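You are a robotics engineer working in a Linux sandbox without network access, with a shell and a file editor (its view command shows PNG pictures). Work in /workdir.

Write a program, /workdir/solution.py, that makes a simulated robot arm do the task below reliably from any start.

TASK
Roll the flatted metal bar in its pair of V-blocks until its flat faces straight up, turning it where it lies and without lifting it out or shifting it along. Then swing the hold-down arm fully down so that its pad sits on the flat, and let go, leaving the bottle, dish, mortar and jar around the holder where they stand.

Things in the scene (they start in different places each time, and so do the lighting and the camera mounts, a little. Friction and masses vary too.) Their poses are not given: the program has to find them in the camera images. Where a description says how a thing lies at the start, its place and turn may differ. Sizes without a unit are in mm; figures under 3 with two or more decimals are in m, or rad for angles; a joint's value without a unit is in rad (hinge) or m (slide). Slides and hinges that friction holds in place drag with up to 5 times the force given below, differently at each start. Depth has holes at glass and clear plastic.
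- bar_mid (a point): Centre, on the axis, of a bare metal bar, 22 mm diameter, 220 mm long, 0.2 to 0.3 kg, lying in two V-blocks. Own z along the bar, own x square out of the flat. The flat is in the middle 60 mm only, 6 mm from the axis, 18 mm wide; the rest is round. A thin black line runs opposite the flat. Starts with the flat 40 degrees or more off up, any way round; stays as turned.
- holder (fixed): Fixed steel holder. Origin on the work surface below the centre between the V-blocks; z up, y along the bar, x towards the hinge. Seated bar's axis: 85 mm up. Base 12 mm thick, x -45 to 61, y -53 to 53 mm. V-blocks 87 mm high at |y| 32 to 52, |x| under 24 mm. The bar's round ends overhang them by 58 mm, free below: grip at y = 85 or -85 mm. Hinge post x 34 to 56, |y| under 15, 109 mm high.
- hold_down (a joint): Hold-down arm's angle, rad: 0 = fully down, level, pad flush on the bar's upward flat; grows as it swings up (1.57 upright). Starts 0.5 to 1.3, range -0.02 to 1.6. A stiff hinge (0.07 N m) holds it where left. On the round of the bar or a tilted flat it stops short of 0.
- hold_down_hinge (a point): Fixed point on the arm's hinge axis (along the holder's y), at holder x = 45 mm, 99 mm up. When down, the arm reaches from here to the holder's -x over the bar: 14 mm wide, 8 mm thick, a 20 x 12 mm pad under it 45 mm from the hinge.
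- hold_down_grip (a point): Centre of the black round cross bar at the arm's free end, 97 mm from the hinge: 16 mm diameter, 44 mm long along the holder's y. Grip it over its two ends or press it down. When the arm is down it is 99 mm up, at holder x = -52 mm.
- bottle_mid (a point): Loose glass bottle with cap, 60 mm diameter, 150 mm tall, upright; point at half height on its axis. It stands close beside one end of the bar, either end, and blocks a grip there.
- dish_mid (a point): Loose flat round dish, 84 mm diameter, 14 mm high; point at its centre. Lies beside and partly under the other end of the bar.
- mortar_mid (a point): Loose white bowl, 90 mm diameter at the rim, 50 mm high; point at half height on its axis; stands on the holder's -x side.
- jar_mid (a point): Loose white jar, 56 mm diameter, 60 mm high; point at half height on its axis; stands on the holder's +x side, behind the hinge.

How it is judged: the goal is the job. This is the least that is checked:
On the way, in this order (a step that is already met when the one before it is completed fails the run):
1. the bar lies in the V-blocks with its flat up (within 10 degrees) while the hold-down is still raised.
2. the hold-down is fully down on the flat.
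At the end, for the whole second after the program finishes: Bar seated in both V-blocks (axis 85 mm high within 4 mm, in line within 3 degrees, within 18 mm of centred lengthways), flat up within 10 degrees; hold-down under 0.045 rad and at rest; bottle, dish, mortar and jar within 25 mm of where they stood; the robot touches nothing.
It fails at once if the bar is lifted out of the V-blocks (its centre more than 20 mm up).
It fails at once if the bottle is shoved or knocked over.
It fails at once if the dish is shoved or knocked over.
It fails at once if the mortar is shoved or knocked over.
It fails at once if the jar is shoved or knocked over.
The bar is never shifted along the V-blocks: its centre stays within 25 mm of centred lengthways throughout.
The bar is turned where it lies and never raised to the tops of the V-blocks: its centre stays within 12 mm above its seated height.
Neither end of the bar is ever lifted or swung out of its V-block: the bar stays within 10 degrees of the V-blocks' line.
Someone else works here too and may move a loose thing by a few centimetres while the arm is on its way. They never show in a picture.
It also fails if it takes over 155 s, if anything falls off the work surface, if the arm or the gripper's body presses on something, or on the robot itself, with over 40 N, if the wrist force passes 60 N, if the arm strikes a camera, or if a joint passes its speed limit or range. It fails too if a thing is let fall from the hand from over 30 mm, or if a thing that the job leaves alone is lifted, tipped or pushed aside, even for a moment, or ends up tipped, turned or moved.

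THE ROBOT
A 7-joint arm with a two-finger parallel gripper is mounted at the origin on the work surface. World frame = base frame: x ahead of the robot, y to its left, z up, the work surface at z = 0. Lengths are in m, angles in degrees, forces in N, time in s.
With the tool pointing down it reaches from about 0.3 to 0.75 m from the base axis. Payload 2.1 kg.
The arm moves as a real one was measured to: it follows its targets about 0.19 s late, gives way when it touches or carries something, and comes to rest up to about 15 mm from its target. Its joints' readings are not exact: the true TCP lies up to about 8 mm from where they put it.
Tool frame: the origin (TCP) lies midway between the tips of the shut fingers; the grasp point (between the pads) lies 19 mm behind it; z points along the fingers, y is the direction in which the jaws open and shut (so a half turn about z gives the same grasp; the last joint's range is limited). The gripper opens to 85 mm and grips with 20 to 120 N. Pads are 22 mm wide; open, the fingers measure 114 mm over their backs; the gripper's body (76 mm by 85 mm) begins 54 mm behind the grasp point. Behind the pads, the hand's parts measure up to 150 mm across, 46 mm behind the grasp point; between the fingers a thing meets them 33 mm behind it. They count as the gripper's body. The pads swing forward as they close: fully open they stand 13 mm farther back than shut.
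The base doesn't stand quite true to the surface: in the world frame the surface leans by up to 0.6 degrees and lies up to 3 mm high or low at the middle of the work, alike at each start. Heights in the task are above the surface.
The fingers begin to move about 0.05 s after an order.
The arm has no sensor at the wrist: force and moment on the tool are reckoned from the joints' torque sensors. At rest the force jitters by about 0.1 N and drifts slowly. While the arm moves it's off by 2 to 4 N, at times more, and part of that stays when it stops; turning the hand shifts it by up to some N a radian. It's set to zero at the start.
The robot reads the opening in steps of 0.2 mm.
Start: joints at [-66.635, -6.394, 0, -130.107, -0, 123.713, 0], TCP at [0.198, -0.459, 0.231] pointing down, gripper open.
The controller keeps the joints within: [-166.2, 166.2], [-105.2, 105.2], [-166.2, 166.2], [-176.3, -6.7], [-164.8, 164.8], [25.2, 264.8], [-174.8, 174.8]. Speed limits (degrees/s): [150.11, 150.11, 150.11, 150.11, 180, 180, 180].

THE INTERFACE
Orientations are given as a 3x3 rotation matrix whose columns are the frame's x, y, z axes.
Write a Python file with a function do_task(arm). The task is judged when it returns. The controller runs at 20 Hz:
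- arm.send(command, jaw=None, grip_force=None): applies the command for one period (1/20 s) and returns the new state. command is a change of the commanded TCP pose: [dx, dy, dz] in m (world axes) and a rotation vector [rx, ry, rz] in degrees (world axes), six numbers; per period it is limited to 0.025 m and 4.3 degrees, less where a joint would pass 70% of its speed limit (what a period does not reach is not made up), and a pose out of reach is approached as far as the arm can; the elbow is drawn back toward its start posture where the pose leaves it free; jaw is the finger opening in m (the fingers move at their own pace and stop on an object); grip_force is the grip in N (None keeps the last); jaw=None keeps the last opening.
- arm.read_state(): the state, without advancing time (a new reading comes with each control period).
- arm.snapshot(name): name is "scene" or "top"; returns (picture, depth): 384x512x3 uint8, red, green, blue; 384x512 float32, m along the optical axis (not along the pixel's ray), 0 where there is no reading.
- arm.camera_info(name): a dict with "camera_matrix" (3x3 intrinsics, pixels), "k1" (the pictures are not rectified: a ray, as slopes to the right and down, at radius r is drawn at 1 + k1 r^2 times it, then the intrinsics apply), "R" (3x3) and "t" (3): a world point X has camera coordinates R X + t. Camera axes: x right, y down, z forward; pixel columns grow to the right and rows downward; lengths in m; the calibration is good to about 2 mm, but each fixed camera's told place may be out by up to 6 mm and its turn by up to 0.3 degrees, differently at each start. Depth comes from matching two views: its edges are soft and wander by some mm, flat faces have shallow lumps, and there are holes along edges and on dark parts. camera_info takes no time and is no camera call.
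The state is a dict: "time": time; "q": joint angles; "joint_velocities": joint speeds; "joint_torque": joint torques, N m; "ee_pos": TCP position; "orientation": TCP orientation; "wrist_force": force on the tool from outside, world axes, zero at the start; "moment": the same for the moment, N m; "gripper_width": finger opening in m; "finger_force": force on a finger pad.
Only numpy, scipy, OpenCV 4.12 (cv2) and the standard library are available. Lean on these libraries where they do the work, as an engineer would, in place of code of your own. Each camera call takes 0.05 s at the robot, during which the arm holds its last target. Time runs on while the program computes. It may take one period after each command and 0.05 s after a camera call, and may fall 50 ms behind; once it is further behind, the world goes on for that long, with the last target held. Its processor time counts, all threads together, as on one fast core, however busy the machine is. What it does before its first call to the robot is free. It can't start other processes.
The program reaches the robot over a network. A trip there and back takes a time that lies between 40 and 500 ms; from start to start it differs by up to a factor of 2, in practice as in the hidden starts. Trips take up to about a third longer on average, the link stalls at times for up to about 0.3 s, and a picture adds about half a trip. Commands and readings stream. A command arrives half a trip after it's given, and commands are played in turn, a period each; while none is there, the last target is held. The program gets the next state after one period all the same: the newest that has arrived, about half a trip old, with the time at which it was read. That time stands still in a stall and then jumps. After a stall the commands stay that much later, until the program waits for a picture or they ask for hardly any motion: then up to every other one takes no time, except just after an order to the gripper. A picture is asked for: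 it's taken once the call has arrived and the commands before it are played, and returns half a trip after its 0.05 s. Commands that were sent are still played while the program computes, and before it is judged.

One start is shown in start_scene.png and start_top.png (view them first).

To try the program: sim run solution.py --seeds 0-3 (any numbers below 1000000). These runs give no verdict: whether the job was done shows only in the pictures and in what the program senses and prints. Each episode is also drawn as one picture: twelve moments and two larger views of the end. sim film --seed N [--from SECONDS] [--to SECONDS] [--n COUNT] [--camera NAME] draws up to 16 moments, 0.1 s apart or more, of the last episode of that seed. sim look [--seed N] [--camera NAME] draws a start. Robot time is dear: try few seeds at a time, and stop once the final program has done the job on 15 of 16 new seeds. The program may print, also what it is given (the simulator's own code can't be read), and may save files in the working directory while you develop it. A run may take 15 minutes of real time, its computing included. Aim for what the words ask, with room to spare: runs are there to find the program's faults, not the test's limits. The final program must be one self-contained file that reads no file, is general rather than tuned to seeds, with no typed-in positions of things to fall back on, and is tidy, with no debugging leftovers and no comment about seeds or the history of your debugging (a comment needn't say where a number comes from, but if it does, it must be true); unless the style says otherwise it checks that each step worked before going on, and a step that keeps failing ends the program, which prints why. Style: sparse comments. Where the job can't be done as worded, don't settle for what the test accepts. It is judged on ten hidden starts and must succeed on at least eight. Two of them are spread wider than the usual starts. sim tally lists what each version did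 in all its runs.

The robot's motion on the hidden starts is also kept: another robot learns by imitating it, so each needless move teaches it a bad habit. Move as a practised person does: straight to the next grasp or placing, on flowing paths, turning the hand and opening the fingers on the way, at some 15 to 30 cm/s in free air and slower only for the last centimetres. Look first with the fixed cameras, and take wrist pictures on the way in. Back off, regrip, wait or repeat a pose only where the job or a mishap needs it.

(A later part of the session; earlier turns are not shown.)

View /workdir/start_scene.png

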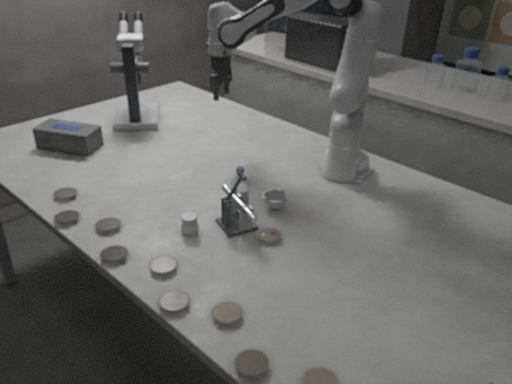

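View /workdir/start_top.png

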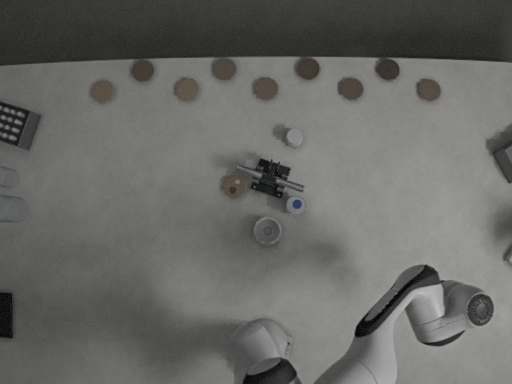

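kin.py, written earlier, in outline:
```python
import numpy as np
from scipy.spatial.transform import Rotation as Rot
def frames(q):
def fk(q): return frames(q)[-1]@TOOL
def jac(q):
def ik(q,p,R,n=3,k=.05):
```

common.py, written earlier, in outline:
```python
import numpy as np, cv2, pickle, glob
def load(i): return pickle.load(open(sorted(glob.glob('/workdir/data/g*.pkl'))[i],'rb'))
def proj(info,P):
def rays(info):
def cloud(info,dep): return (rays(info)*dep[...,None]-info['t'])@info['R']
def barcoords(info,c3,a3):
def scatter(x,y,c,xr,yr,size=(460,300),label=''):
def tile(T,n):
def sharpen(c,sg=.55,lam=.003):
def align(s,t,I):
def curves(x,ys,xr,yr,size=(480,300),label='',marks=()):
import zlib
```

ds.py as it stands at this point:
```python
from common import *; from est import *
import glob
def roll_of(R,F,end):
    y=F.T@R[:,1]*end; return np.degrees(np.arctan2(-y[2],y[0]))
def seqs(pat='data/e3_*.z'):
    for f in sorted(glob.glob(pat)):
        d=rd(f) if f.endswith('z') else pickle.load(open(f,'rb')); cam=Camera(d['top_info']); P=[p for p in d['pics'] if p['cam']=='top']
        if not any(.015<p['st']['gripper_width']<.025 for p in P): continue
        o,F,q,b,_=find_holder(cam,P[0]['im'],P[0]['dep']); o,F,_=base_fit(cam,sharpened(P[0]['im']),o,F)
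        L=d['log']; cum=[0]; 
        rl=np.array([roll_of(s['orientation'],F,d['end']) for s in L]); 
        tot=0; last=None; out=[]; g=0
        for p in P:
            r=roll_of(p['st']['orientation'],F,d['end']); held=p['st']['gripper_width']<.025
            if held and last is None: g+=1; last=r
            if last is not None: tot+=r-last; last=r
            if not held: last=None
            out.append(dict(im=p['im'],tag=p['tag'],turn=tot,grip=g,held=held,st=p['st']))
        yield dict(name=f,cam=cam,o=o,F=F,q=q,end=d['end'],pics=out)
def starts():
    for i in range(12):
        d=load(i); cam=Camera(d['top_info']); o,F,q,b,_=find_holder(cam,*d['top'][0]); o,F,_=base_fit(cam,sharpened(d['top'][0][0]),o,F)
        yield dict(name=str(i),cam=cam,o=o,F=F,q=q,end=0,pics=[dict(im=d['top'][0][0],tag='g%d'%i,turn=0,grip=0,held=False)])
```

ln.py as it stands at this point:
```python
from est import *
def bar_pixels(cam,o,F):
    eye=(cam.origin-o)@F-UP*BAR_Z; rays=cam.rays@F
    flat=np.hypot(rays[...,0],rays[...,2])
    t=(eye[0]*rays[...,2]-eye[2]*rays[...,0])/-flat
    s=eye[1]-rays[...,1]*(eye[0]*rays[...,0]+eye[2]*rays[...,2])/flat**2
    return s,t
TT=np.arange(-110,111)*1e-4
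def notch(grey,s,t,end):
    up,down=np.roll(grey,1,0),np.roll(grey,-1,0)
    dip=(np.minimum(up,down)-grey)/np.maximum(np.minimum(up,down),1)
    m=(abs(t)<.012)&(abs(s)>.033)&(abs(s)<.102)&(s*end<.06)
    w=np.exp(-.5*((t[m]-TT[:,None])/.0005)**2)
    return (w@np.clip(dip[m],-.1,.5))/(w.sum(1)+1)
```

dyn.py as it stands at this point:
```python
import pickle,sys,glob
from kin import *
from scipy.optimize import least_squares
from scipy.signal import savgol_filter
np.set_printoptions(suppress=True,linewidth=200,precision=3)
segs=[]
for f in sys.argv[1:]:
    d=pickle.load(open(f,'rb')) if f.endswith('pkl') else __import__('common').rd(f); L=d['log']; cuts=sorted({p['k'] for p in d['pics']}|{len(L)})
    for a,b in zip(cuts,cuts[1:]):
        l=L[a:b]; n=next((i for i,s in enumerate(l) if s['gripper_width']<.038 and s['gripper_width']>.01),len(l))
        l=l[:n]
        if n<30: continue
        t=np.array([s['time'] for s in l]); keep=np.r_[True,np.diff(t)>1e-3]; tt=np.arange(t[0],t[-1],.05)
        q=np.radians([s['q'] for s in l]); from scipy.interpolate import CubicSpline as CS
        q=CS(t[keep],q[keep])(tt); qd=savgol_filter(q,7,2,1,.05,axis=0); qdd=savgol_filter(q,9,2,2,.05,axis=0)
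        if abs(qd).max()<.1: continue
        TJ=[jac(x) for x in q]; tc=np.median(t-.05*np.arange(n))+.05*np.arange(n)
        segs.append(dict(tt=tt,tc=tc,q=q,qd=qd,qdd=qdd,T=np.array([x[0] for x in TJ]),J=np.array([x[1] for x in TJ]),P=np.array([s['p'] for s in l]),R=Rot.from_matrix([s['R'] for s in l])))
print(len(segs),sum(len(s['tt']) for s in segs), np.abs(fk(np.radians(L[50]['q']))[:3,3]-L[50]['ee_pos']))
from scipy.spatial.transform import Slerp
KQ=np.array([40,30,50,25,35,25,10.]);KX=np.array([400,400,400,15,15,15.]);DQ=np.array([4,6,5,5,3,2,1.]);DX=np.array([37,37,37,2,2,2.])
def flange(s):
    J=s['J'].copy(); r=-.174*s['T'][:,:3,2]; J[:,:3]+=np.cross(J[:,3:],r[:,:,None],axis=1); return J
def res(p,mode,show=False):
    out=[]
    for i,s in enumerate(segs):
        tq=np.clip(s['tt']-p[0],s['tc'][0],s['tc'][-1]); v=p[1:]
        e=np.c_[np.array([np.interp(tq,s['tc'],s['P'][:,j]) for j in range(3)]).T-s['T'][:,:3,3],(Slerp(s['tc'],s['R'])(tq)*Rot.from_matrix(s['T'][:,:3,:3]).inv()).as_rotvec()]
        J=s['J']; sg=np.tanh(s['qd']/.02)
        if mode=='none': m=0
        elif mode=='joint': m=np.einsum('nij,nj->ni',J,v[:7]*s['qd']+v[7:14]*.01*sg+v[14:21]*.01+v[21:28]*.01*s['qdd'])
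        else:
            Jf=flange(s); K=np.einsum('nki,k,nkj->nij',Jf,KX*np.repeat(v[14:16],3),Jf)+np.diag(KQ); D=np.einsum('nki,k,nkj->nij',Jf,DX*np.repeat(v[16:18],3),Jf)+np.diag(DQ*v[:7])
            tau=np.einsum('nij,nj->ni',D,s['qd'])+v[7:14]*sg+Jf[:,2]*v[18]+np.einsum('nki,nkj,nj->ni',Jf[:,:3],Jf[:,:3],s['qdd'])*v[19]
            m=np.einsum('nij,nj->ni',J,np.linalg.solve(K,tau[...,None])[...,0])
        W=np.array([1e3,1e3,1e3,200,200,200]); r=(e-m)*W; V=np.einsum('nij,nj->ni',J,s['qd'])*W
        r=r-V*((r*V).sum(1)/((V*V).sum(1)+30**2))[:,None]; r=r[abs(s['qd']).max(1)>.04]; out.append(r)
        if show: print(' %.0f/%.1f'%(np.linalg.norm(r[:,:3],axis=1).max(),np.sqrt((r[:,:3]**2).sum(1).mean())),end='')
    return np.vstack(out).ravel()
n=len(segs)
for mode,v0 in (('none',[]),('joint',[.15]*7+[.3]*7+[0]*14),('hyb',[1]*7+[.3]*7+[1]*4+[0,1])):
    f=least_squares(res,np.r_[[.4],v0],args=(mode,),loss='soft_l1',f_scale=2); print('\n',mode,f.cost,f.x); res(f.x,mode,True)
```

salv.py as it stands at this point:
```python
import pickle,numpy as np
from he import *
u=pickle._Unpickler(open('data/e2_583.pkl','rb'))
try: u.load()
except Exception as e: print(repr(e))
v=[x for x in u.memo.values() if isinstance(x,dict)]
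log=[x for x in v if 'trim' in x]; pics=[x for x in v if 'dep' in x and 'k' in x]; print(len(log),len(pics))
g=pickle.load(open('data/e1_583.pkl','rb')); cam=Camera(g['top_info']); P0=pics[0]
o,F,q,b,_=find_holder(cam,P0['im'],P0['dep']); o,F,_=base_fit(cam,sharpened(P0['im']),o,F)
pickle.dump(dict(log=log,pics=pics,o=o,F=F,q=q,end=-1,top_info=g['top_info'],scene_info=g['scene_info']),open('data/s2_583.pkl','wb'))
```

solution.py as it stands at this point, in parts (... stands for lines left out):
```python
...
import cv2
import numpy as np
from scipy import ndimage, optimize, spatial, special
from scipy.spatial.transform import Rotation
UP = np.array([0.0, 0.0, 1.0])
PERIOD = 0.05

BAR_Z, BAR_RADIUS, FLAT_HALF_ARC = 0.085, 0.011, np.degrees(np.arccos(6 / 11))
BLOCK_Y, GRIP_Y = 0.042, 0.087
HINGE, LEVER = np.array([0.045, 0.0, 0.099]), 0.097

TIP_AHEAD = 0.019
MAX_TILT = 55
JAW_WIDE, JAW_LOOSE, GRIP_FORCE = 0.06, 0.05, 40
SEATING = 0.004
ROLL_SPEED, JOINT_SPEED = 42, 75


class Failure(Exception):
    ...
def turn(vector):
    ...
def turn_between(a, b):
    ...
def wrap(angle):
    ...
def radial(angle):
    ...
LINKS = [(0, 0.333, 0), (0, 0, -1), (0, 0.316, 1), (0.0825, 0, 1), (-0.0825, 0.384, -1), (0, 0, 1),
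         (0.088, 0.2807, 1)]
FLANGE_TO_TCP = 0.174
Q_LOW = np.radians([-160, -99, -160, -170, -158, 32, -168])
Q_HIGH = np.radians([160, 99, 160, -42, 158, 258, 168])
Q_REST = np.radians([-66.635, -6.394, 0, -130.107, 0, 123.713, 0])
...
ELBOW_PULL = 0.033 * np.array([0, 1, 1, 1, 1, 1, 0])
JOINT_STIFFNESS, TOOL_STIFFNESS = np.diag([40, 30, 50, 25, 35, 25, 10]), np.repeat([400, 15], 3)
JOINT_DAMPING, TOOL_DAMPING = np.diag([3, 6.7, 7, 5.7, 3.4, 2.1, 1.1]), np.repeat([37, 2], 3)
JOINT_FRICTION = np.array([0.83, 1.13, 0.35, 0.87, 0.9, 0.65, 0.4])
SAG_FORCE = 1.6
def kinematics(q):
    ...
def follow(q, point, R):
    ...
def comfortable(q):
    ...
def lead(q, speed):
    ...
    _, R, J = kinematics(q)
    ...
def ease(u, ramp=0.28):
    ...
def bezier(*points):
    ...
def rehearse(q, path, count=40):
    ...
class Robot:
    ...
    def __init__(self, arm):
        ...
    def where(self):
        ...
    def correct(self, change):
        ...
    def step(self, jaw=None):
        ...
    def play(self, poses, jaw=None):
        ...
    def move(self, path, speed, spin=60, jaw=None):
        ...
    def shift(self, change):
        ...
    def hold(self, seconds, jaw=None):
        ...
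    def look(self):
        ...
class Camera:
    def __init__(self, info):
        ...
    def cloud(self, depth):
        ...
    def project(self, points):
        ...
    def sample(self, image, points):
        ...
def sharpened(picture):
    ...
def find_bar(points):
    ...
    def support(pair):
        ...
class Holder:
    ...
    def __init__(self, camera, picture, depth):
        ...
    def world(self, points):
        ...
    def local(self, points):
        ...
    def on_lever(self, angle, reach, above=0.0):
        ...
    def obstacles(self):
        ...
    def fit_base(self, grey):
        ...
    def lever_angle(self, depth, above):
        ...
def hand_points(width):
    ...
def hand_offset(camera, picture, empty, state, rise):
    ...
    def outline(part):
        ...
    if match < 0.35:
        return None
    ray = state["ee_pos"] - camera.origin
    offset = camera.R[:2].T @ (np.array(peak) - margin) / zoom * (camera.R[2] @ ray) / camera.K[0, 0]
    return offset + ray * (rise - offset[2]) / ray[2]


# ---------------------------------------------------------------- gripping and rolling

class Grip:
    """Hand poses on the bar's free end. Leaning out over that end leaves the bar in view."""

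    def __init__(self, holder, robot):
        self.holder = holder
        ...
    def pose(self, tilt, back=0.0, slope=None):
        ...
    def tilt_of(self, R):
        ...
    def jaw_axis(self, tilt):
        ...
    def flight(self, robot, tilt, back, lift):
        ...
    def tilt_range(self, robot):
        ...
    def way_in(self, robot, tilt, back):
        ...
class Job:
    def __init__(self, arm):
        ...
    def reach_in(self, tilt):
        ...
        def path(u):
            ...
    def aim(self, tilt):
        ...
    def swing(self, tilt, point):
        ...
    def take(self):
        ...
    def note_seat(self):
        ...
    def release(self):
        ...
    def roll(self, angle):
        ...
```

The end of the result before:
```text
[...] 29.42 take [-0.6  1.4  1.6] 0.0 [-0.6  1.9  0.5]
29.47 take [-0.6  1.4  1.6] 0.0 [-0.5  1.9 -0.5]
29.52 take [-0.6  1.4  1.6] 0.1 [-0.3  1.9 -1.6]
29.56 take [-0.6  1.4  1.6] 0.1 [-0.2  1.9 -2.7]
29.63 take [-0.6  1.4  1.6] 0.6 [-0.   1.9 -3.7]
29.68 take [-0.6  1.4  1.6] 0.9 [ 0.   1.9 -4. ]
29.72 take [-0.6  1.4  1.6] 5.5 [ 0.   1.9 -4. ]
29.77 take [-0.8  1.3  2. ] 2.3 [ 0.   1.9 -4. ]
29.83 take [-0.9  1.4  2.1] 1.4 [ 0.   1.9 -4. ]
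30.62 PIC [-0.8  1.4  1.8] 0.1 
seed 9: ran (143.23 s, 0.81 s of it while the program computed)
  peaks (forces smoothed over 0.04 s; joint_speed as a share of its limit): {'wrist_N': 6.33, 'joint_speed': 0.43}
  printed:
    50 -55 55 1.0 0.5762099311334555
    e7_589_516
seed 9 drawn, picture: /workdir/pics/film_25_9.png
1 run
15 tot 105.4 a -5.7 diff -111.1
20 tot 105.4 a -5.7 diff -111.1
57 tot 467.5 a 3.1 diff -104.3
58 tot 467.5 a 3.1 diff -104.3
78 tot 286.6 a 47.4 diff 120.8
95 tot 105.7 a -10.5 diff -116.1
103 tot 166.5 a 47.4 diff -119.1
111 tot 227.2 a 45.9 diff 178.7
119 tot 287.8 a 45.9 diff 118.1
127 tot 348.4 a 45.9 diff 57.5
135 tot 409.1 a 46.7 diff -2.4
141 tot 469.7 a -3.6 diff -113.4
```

```bash
cd /workdir; cat > dyn3.py <<'E'
import pickle,sys,functools
from kin import *; from common import rd
from scipy.optimize import least_squares
from scipy.signal import savgol_filter
from scipy.interpolate import CubicSpline as CS
from scipy.spatial.transform import Slerp
np.set_printoptions(suppress=True,linewidth=200,precision=3)
segs=[]
for f in sys.argv[1:]:
    d=rd(f); L=d['log']; cuts=sorted({p['k'] for p in d['pics']}|{len(L)}); c=0
    for a,b in zip(cuts,cuts[1:]):
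        l=L[a:b]
        if len(l)<36 or any(.01<s['gripper_width']<.038 for s in l[22:]) or max(np.linalg.norm(s['wrist_force']) for s in l)>19: continue
        t=np.array([s['time'] for s in l]); keep=np.r_[True,np.diff(t)>1e-3]; tt=np.arange(t[0],t[-1],.05)
        if np.diff(t).max()>.12: continue
        q=CS(t[keep],np.radians([s['q'] for s in l])[keep])(tt); qd=savgol_filter(q,7,3,1,.05,axis=0); qdd=savgol_filter(q,9,3,2,.05,axis=0)
        if abs(qd).max()<.1 or (c>5 and 'id' not in f): continue
        c+=1; TJ=[jac(x) for x in q]; tc=np.median(t-.05*np.arange(len(l)))+.05*np.arange(len(l)); FR=np.array([frames(x) for x in q])
        I=[]
        for k,off in ((3,0),(4,0),(6,.12)):
            P=FR[:,k,:3,3]+off*FR[:,k,:3,2]; A_=savgol_filter(P,9,3,2,.05,axis=0); Jk=np.cross(FR[:,:,:3,2],P[:,None]-FR[:,:,:3,3]); Jk[:,k+1:]=0; I.append(np.einsum('nij,nj->ni',Jk,A_))
        ok=(abs(qd).max(1)>.04)&(np.interp(tt,t,[s['gripper_width'] for s in l])>.04)
        segs.append(dict(f=f,tt=tt,tc=tc,q=q,qd=qd,qdd=qdd,ok=ok,I=np.stack(I,-1),T=np.array([x[0] for x in TJ]),J=np.array([x[1] for x in TJ]),P=np.array([s['p'] for s in l]),R=Slerp(tc,Rot.from_matrix([s['R'] for s in l]))))
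cat={k:np.concatenate([s[k] for s in segs]) for k in ['q','qd','qdd','T','J','I','ok']}; print(len(segs),cat['ok'].sum())
@functools.lru_cache(1000)
def err(i,dl):
    s=segs[i]; tq=np.clip(s['tt']-dl,s['tc'][0],s['tc'][-1])
    return np.c_[np.array([np.interp(tq,s['tc'],s['P'][:,j]) for j in range(3)]).T-s['T'][:,:3,3],(s['R'](tq)*Rot.from_matrix(s['T'][:,:3,:3]).inv()).as_rotvec()]
J=cat['J'];qd=cat['qd']; W=np.array([1e3,1e3,1e3,200,200,200]); V=np.einsum('nij,nj->ni',J,qd)*W
Jf=J.copy(); Jf[:,:3]+=np.cross(J[:,3:],(-.174*cat['T'][:,:3,2])[:,:,None],axis=1)
files=sys.argv[1:]; sid=np.concatenate([[files.index(s['f'])]*len(s['tt']) for s in segs])
def res(P):
    K=np.einsum('nki,k,nkj->nij',Jf,np.repeat(P['kx'],3),Jf)+np.diag(P['kq']); D=np.einsum('nki,k,nkj->nij',Jf,np.repeat(P['dx'],3),Jf)+np.diag(P['dq'])
    tau=np.einsum('nij,nj->ni',D,qd)+P['f']*np.tanh(qd/.02)+J[:,2]*P['g'][0]+cat['I']@P['m']+P['I']*cat['qdd']
    r=(np.vstack([err(i,float(P['d'][files.index(s['f'])])) for i,s in enumerate(segs)])-np.einsum('nij,nj->ni',J,np.linalg.solve(K,tau[...,None])[...,0]))*W
    return (r-V*((r*V).sum(1)/((V*V).sum(1)+30**2))[:,None])[cat['ok']]
base=dict(d=[.7]*len(files),kx=[400,15],kq=[40,30,50,25,35,25,10],dx=[37,2],dq=[3,6.7,7,5.7,3.4,2.1,1.1],f=[.83,1.13,.35,.87,.9,.65,.4],g=[1.6],m=[0,0,0],I=[0]*7)
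for free in ['d','d m','d f dq g','d f dq g m','d f dq g m dx','d f dq g m dx kx','d f dq g m dx kx I']:
    free=free.split(); P={k:np.array(v,float) for k,v in base.items()}
    def put(x):
        i=0
        for k in free: n=len(P[k]); P[k]=x[i:i+n]; i+=n
        return P
    f=least_squares(lambda x:res(put(x)).ravel(),np.concatenate([P[k] for k in free]),loss='soft_l1',f_scale=2,x_scale='jac',max_nfev=30); r=res(put(f.x))
    print(round(f.cost),np.sqrt((r**2).mean(0)).round(2),[round(np.sqrt((r[sid[cat['ok']]==i,:3]**2).sum(1).mean()),1).item() for i in range(len(files))],{k:P[k].round(2).tolist() for k in free})
E
python3 dyn3.py data/id.z data/e3_445.z data/e5* data/e6* data/e7* data/e4*
```

```text
56 2785
14724 [2.03 1.77 1.73 1.29 1.03 1.03] [2.7, 1.7, 2.3, 4.0, 4.2, 2.9, 4.3, 4.1, nan] {'d': [0.73, 0.67, 0.67, 0.67, 0.61, 0.68, 0.63, 0.63, 0.7]}
12390 [1.83 1.85 1.07 1.31 0.97 0.95] [2.4, 1.4, 1.7, 3.0, 3.9, 2.1, 3.9, 3.7, nan] {'d': [0.71, 0.63, 0.65, 0.64, 0.57, 0.64, 0.6, 0.61, -64055.75], 'm': [4.99, -1.43, 7.02]}
13385 [1.89 1.62 1.7  1.19 1.06 1.01] [2.7, 2.3, 2.0, 4.4, 3.3, 2.7, 3.6, 3.8, nan] {'d': [0.74, 0.68, 0.67, 0.67, 0.61, 0.68, 0.63, 0.63, -44087.46], 'f': [0.55, 1.06, 0.29, 0.83, 0.87, 0.61, 0.37], 'dq': [6.73, 7.17, 4.3, 6.1, 3.51, 2.21, 1.18], 'g': [1.31]}
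10985 [1.67 1.65 1.1  1.22 0.98 0.94] [2.4, 1.7, 1.3, 2.6, 2.9, 2.0, 3.2, 3.4, nan] {'d': [0.71, 0.64, 0.66, 0.64, 0.58, 0.65, 0.6, 0.61, 109788.08], 'f': [0.51, 1.08, 0.37, 0.85, 0.87, 0.58, 0.39], 'dq': [7.05, 7.29, 3.67, 6.01, 3.51, 2.37, 1.18], 'g': [1.33], 'm': [4.03, -1.32, 7.37]}
10816 [1.65 1.63 1.1  1.21 0.96 0.93] [2.4, 1.7, 1.2, 2.5, 2.9, 2.0, 3.2, 3.4, nan] {'d': [0.73, 0.65, 0.67, 0.65, 0.59, 0.66, 0.61, 0.62, 30526.39], 'f': [0.51, 1.07, 0.38, 0.86, 0.88, 0.59, 0.4], 'dq': [5.15, 5.84, 1.16, 4.72, 1.69, 1.09, 0.66], 'g': [1.32], 'm': [3.45, -1.38, 7.34], 'dx': [15.84, 1.22]}
10794 [1.67 1.61 1.09 1.2  0.97 0.94] [2.4, 1.7, 1.2, 2.7, 2.9, 2.0, 3.2, 3.4, nan] {'d': [0.73, 0.65, 0.67, 0.65, 0.59, 0.66, 0.61, 0.62, 62345.57], 'f': [0.49, 1.03, 0.39, 0.81, 0.92, 0.6, 0.43], 'dq': [5.5, 5.83, 1.63, 4.67, 1.56, 1.13, 0.63], 'g': [1.28], 'm': [3.45, -1.45, 7.2], 'dx': [13.79, 1.38], 'kx': [376.59, 16.87]}
8967 [1.51 1.39 0.96 1.06 0.98 0.86] [2.3, 1.8, 1.2, 2.6, 2.5, 1.6, 2.5, 2.7, nan] {'d': [0.75, 0.67, 0.68, 0.68, 0.61, 0.68, 0.62, 0.63, 27083.5], 'f': [0.62, 1.07, 0.41, 0.92, 0.91, 0.6, 0.41], 'dq': [3.62, 5.52, 1.18, 4.24, 1.25, 0.66, 0.57], 'g': [1.45], 'm': [2.02, 1.74, 4.43], 'dx': [10.51, 1.0], 'kx': [419.89, 16.14], 'I': [-1.06, -0.32, -1.51, -0.53, -0.41, -0.35, -0.16]}
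/workdir/dyn3.py:45: RuntimeWarning: Mean of empty slice.
  print(round(f.cost),np.sqrt((r**2).mean(0)).round(2),[round(np.sqrt((r[sid[cat['ok']]==i,:3]**2).sum(1).mean()),1).item() for i in range(len(files))],{k:P[k].round(2).tolist() for k in free})
numpy/_core/_methods.py:144: RuntimeWarning: invalid value encountered in scalar divide
  ret = ret.dtype.type(ret / rcount)
```

```bash
cd /workdir; cat > t12.py <<'E'
from ds import *; from ln import *
import sys
np.set_printoptions(suppress=True,linewidth=200,precision=1)
SH=np.arange(-35,36)*1e-4
def edge_shift(cam,g,o,F,end,sl,secs):
    img=strip(cam,g,o,F,-sl*.042*end,sl); sc=0
    for a,b,sg in secs:
        P=img[(S*end>a)&(S*end<b)].mean(0); gr=ndimage.gaussian_filter1d(P,3,order=1)
        for side in(1,-1): sc=sc+np.maximum(sg*side*np.interp(SH+side*.0107,T,gr),0)
    return SH[sc.argmax()]
V=[(.034,.051,-1),(-.051,-.034,-1)]; E=[(-.102,-.06,1)]
for f in sorted(glob.glob('data/e[467]*')):
    d=rd(f); P=d['pics']; cam=Camera(d['top_info']); F=d['F']; o=d['o']; end=d['end']; s,t=bar_pixels(cam,o,F); print(f); R=[]
    def ln(p,rng):
        g=sharpened(p['im']); k=abs(TT)<.0075
        b=max((n[k].max(),TT[k][n[k].argmax()],sl) for sl in np.arange(-rng,rng+.001,.003) for n in [notch(g,s,t-sl*(s-.042*end),end)])
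        return b+tuple(edge_shift(cam,g,o,F,end,b[2],x) for x in (V[:1],V,V+E))
    P=[p for p in P if p['cam']=='top'][:85]; H=[p['st']['gripper_width']<.025 for p in P]
    for i in range(3,len(P)-1):
        if H[i] and not H[i+1]:
            h,fr=ln(P[i],.045),ln(P[i+1],.006)
            if min(h[0],fr[0])>.2: R.append([h[1]-(fr[1]-fr[2]*.042*end),*h[3:],*fr[3:]])
    R=np.array(R)*1e3; print(len(R),'raw %.2f+-%.2f'%(R[:,0].mean(),R[:,0].std()),['%.2f+-%.2f (free %.2f+-%.2f)'%((R[:,0]-R[:,j]).mean(),(R[:,0]-R[:,j]).std(),R[:,j+3].mean(),R[:,j+3].std()) for j in (1,2,3)]); print(R[:,:4].T)
E
python3 t12.py
```

```text
data/e4_583.z
31 raw 0.09+-0.37 ['-0.16+-0.35 (free 0.29+-0.12)', '-0.08+-0.36 (free 0.32+-0.11)', '-0.07+-0.34 (free 0.29+-0.12)']
[[ 0.1  0.   0.3  0.2  0.2  0.   0.   0.1  0.4  0.6  0.  -0.3 -0.2  0.1  0.2 -0.3  0.2 -0.6  0.  -0.9  0.2  0.2 -0.1  0.1  0.1  0.1 -0.   1.   0.8  0.4 -0.1]
 [-0.3  0.2  0.3  0.4  0.   0.   0.4  0.3  0.2  0.4  0.2  0.2  0.2  0.4  0.1  0.   0.3 -0.1  0.4 -0.1  0.3  0.4  0.5  0.5  0.5  0.5  0.3  0.1  0.5  0.4  0.3]
 [-0.4  0.   0.   0.4  0.1  0.   0.5  0.3  0.3  0.2  0.2  0.   0.2  0.2  0.3  0.1  0.5 -0.2  0.3 -0.3  0.3  0.   0.4  0.4  0.5  0.   0.3  0.2  0.1  0.2  0.3]
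 [-0.3  0.   0.   0.3  0.2  0.   0.3  0.3  0.3  0.3  0.2  0.   0.2  0.2  0.3  0.1  0.5 -0.2  0.3 -0.3  0.3  0.   0.3  0.4  0.4  0.   0.3  0.2  0.   0.2  0.3]]
data/e6_445_583.z
8 raw -0.02+-0.28 ['0.05+-0.32 (free -0.04+-0.18)', '0.02+-0.30 (free 0.10+-0.12)', '0.00+-0.29 (free 0.11+-0.09)']
[[-0.2 -0.4 -0.1  0.5 -0.1  0.2 -0.3  0.2]
 [-0.1  0.2 -0.6  0.2 -0.3  0.  -0.2  0.2]
 [ 0.1  0.2 -0.3  0.2 -0.2  0.  -0.3  0. ]
 [ 0.1  0.2 -0.2  0.2 -0.2  0.  -0.3  0. ]]
data/e6_589_516.z
7 raw 0.05+-0.39 ['0.10+-0.22 (free -0.07+-0.09)', '0.14+-0.21 (free -0.24+-0.15)', '0.11+-0.18 (free -0.23+-0.17)']
[[ 0.8 -0.5  0.1  0.2  0.  -0.4  0.1]
 [ 0.9 -0.3  0.1 -0.3 -0.2 -0.3 -0.2]
 [ 0.7 -0.3 -0.1 -0.4  0.  -0.5  0. ]
 [ 0.7 -0.3  0.  -0.3  0.  -0.5  0. ]]
data/e7_589_516.z
4 raw 1.09+-0.35 ['0.22+-0.19 (free 0.20+-0.12)', '0.17+-0.17 (free -0.08+-0.08)', '0.17+-0.17 (free -0.10+-0.07)']
[[0.9 0.6 1.5 1.3]
 [0.8 0.6 1.3 0.8]
 [0.8 0.3 1.6 1. ]
 [0.8 0.3 1.6 1. ]]
```

```bash
cd /workdir; python3 - <<'E'
s=open('solution.py').read()
a=s.index('# ---------------------------------------------------------------- gripping')
s=s[:a]+'''# ---------------------------------------------------------------- reading the bar's roll

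class Gauge:
    """Log-likelihood of each angle of the flat in a top picture.

    s runs along the bar, t across it as the camera sees it.
    """

    S, T = np.arange(-52, 53) * 0.001, np.arange(-64, 65) * 0.00025

    def __init__(self, holder):
        self.holder, self.camera = holder, holder.camera
        eye, rays = holder.local(self.camera.origin) - BAR_Z * UP, self.camera.rays @ holder.frame
        self.eye, self.view = eye, np.degrees(np.arctan2(eye[0], eye[2]))
        level = np.hypot(rays[..., 0], rays[..., 2])
        s = eye[1] - rays[..., 1] * (eye[0] * rays[..., 0] + eye[2] * rays[..., 2]) / level ** 2
        t = (eye[2] * rays[..., 0] - eye[0] * rays[..., 2]) / level
        self.pixels = (abs(t) < 0.016) & (abs(s) < 0.1) & (abs(s) > 0.033)
        self.s, self.t = s[self.pixels], t[self.pixels]

        # The raised hold-down hides part of the flat.
        self.clear = np.ones((len(self.S), len(self.T)), bool)
        parts = [(r, 0.004, 0.007) for r in np.arange(0.02, LEVER, 0.004)] + [(LEVER, 0.008, 0.022), (0.045, 0.012, 0.01)]
        for reach, thick, wide in parts:
            p = holder.on_lever(holder.lever, reach) - BAR_Z * UP
            scale = eye[2] / (eye[2] - p[2])
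            x, y, _ = eye + scale * (p - eye)
            self.clear &= (abs(self.S - y) > scale * wide + 0.003)[:, None] | (abs(self.T - x) > scale * thick + 0.004)
        self.slid = holder.local(holder.bar_centre)[1]
        self.halves = [self.clear & (abs(self.S - self.slid - side * 0.0135) < 0.0125)[:, None] for side in (1, -1)]

    def strip(self, grey, shift=0.0, slope=0.0):
        t = (self.T + shift + slope * self.S[:, None])[..., None]
        return self.camera.sample(grey, self.holder.world(
            t * radial(self.view + 90) + self.S[:, None, None] * [0, 1, 0] + BAR_Z * UP))

    def axis(self, grey, held):
        """Sideways shift and slope of the bar, from its edges against the dark V-blocks."""
        strip, shifts, found = self.strip(grey), np.linspace(-0.004, 0.004, 81), []
        for side in (1, -1):
            profile = strip[abs(self.S - side * BLOCK_Y) < 0.0085].mean(0)
            rise = ndimage.gaussian_filter1d(profile, 3, order=1)
            edges = sum(np.clip(-way * np.interp(shifts + way * 0.0107, self.T, rise), 0.01, None) for way in (1, -1))
            found.append(shifts[np.argmax(np.log(edges) - (shifts / (0.005 if held else 0.0012)) ** 2)])
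        return np.mean(found), (found[0] - found[1]) / (2 * BLOCK_Y) * held

    def line(self, grey, shift, slope, held, shown):
        """The black line makes pixels darker than both their neighbours across the bar."""
        beside = np.minimum(np.roll(grey, 1, 0), np.roll(grey, -1, 0))[self.pixels]
        dips = np.clip(1 - grey[self.pixels] / np.maximum(beside, 1), -0.1, 0.5)
        use = shown[self.pixels] & (self.s * self.holder.end < (0.058 if held else 1))
        off = wrap(ANGLES + 180 - self.view)
        near = abs(off) < 58
        places, strength = LINE_RADIUS * np.sin(np.radians(off[near])), []
        for extra in np.linspace(-1, 1, 9) * (0.016 if held else 0.008):
            t = self.t[use] - shift - (slope + extra) * self.s[use]
            weights = np.exp(-0.5 * ((t - places[:, None]) / 0.0005) ** 2)
            strength.append(weights @ dips[use] / (weights.sum(1) + 1) - 0.5 * abs(extra))
        clutter = np.interp(abs(places), [0.0055, 0.0075], [0.08, 0.19])
        worst = np.interp(abs(places), [0.0065, 0.0085], [-3, 0])
        score = np.zeros(len(ANGLES))
        score[near] = np.maximum(45 * (np.max(strength, axis=0) - clutter), worst)
        return score

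    def flat(self, grey, shift, slope):
        """Fits the middle's profile as the round part's with an evenly lit band cut into it."""
        strip, score = self.strip(grey, shift, slope), np.zeros(len(ANGLES))
        off = wrap(ANGLES - self.view)[:, None]
        ends = BAR_RADIUS * np.sin(np.radians(np.clip(off + [-FLAT_HALF_ARC, FLAT_HALF_ARC], -90, 90)))
        hidden = abs(off) > 90 + FLAT_HALF_ARC
        for side, half in zip((1, -1), self.halves):
            count = half.sum(0)
            middle = (strip * half).sum(0) / np.maximum(count, 1)
            round_ = strip[abs(self.S - side * 0.043) < 0.008].mean(0)
            level = round_[abs(self.T) < 0.009].mean()
            middle, round_ = middle / level, round_ / level

            def beyond(t):
                return special.ndtr((self.T - t) / 0.0013)

            band = np.where(hidden, 0, beyond(ends[:, :1]) - beyond(ends[:, 1:]))
            left, right = 1 - beyond(-BAR_RADIUS), beyond(BAR_RADIUS)
            rest = np.clip(1 - band - left - right, 0, 1)
            basis = np.stack(np.broadcast_arrays(rest * (round_ - 1), rest, band, left, right), axis=-1)
            ground = np.median(middle[(abs(self.T) > 0.013) & (count > 1)]) if (count[abs(self.T) > 0.013] > 1).any() else 0.5
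            tone = np.interp(abs(off), [30, 60, 85], [1.0, 0.8, ground])
            guess = np.hstack(np.broadcast_arrays(0.9, 0.95, tone, ground, ground))
            doubt = np.hstack(np.broadcast_arrays(0.35, 0.12, np.interp(abs(off), [30, 85], [0.35, 0.12]), 0.15, 0.15))
            weight = np.minimum(count, 10) / 10 * (abs(self.T) < 0.0145) / 10 / NOISE ** 2
            miss = middle - np.einsum("atk,ak->at", basis, guess)
            basis = basis * doubt[:, None]
            pull = np.einsum("atk,t,at->ak", basis, weight, miss)
            normal = (basis.transpose(0, 2, 1) * weight) @ basis + np.eye(5)
            cost = miss ** 2 @ weight - (pull * np.linalg.solve(normal, pull[..., None])[..., 0]).sum(1)
            cost *= 1 / max(1, cost.min() / 10)
            score -= (cost + np.linalg.slogdet(normal)[1]) / 2
        return score - score.max()

    def read(self, picture, depth, held):
        grey = sharpened(picture)
        shown = ~ndimage.binary_dilation((depth > 0) & (self.camera.cloud(depth)[..., 2] > 0.22), iterations=2)
        shift, slope = self.axis(grey, held)
        return self.line(grey, shift, slope, held, shown), self.flat(grey, shift, slope)


'''+s[a:]
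s=s.replace("TIP_AHEAD = 0.019","LINE_RADIUS = 0.0113\nANGLES = np.arange(-180.0, 180.0)\nNOISE=0.05\n\nTIP_AHEAD = 0.019")
open('solution.py','w').write(s)
E
cat > ev.py <<'E'
import sys,glob,pickle,time,importlib
from common import rd,load,curves,tile
from solution import *
import solution
def roll_of(R,F,end):
    y=F.T@R[:,1]*end; return np.degrees(np.arctan2(-y[2],y[0]))
def runs(files):
    for f in files:
        if isinstance(f,int):
            g=load(f); d=dict(top_info=g['top_info'],pics=[dict(cam='top',im=g['top'][0][0],dep=g['top'][0][1],st=g['state'])])
        else: d=rd(f) if f.endswith('z') else pickle.load(open(f,'rb'))
        cam=Camera(d['top_info']); P=[p for p in d['pics'] if p['cam']=='top']; h=Holder(cam,P[0]['im'],P[0]['dep']); G=Gauge(h); tot=0; prev=None; out=[]; ph=False
        for p in P:
            r=roll_of(p['st']['orientation'],h.frame,h.end); held=p['st']['gripper_width']<.025 and p['st']['gripper_width']>.015
            if held and ph and abs(r-prev)<125 and p['tag'] not in('held','take'): tot+=(r-prev)*1.02
            prev=r; ph=held; dep=p['dep'].astype(np.float32) if p['dep'] is not None else np.zeros((384,512),np.float32)
            out.append((tot,held,*G.read(p['im'],dep,held)[:2],p))
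        yield f,h,G,out
if __name__=='__main__':
    T=[]
    for f,h,G,out in runs(list(range(12))):
        _,_,l,fl,p=out[0]; T.append(curves(ANGLES/10,[l,fl],(-18,18),(-25,15),(480,240),'%s q%.2f slid%.0f line %d flat %d'%(f,h.lever,G.slid*1e3,ANGLES[l.argmax()],ANGLES[fl.argmax()])))
        g=sharpened(p['im']); st=G.strip(g,*G.axis(g,False)); im=cv2.cvtColor(np.clip(st*170/np.median(g),0,255).astype(np.uint8),cv2.COLOR_GRAY2BGR); m=(G.halves[0]|G.halves[1]).astype(np.uint8); e=(m-cv2.erode(m,np.ones((3,3))))>0; im[e,2]=160
        T[-1]=np.vstack([T[-1],cv2.resize(im.transpose(1,0,2)[::-1],(480,150))])
    cv2.imwrite('z.png',tile(T,4))
E
python3 ev.py
```

View /workdir/z.png

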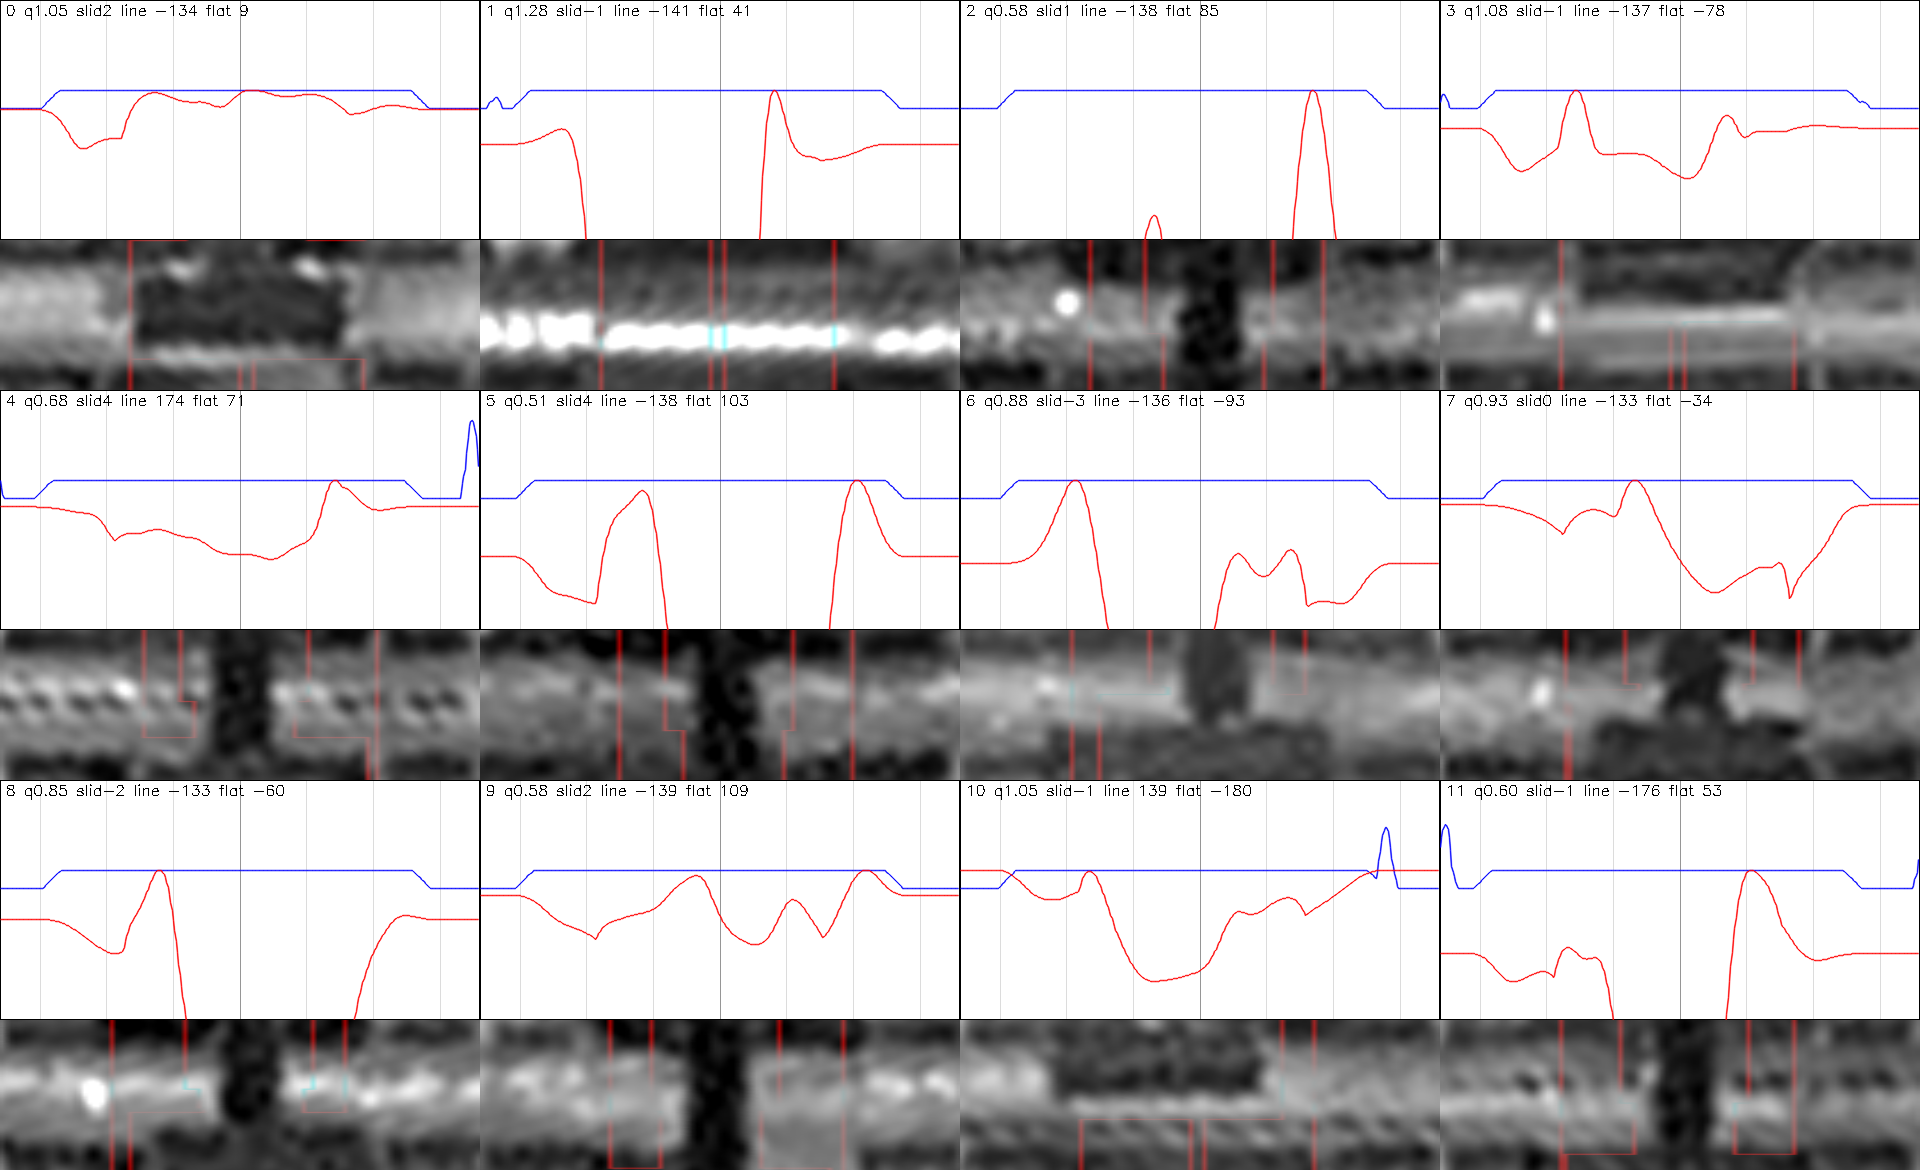

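```bash
cd /workdir; cat > ev2.py <<'E'
from ev import *
T=[]
for f,h,G,out in runs(['data/s2_583.pkl','data/e3_445.z']+sorted(glob.glob('data/e[57]*'))):
    # truth: interpolate line-derived offset over the pictures
    K=[(i,o[0],ANGLES[o[2].argmax()]-o[0]) for i,o in enumerate(out) if o[2].max()>5]
    off=np.interp(range(len(out)),[k[0] for k in K],np.unwrap([k[2] for k in K],period=360))
    tr=wrap(np.array([o[0] for o in out])+off); order=np.argsort(tr); rows=[]
    print(f,'q %.2f view %.0f'%(h.lever,G.view),[round(k[2]%360) for k in K])
    for i in order:
        l,fl=out[i][2:4]; im=cv2.applyColorMap(np.clip(255+fl*10,0,255).astype(np.uint8)[None],cv2.COLORMAP_INFERNO); im=cv2.resize(im,(480,11),interpolation=cv2.INTER_NEAREST)
        im[8:,:,:]=cv2.resize(np.clip(l*40,0,255).astype(np.uint8)[None],(480,3))[...,None]*np.array([1,1,0],np.uint8)
        x=int((tr[i]+180)/360*480); im[:8,max(x-1,0):x+1]=(0,255,0); rows.append(im)
    im=np.vstack(rows); T.append(cv2.resize(im,(480,620),interpolation=cv2.INTER_NEAREST)); cv2.putText(T[-1],f[5:],(150,14),0,.5,(255,255,255))
cv2.imwrite('z.png',cv2.resize(tile(T,3),None,fx=1.3,fy=1.3,interpolation=cv2.INTER_NEAREST))
E
python3 ev2.py
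```

View /workdir/z.png

```text
data/s2_583.pkl q 0.68 view -9 [174, 174, 175, 172, 174, 173, 174, 138, 140, 129, 125, 127]
data/e3_445.z q 0.93 view -3 [117, 117, 119, 115, 120, 131, 129]
data/e5_445_583.z q 0.85 view -3 [120, 112, 112, 111, 122, 121, 121, 119]
data/e5_533_549.z q 0.88 view -5 [278, 291, 291, 291, 292, 294, 293]
data/e5_589_516.z q 0.58 view -8 [64, 60, 58, 58, 61, 61, 58, 57]
data/e7_589_516.z q 0.58 view -8 [58, 59, 59, 60, 59, 57, 57, 57, 52, 52, 53, 50, 47]
```

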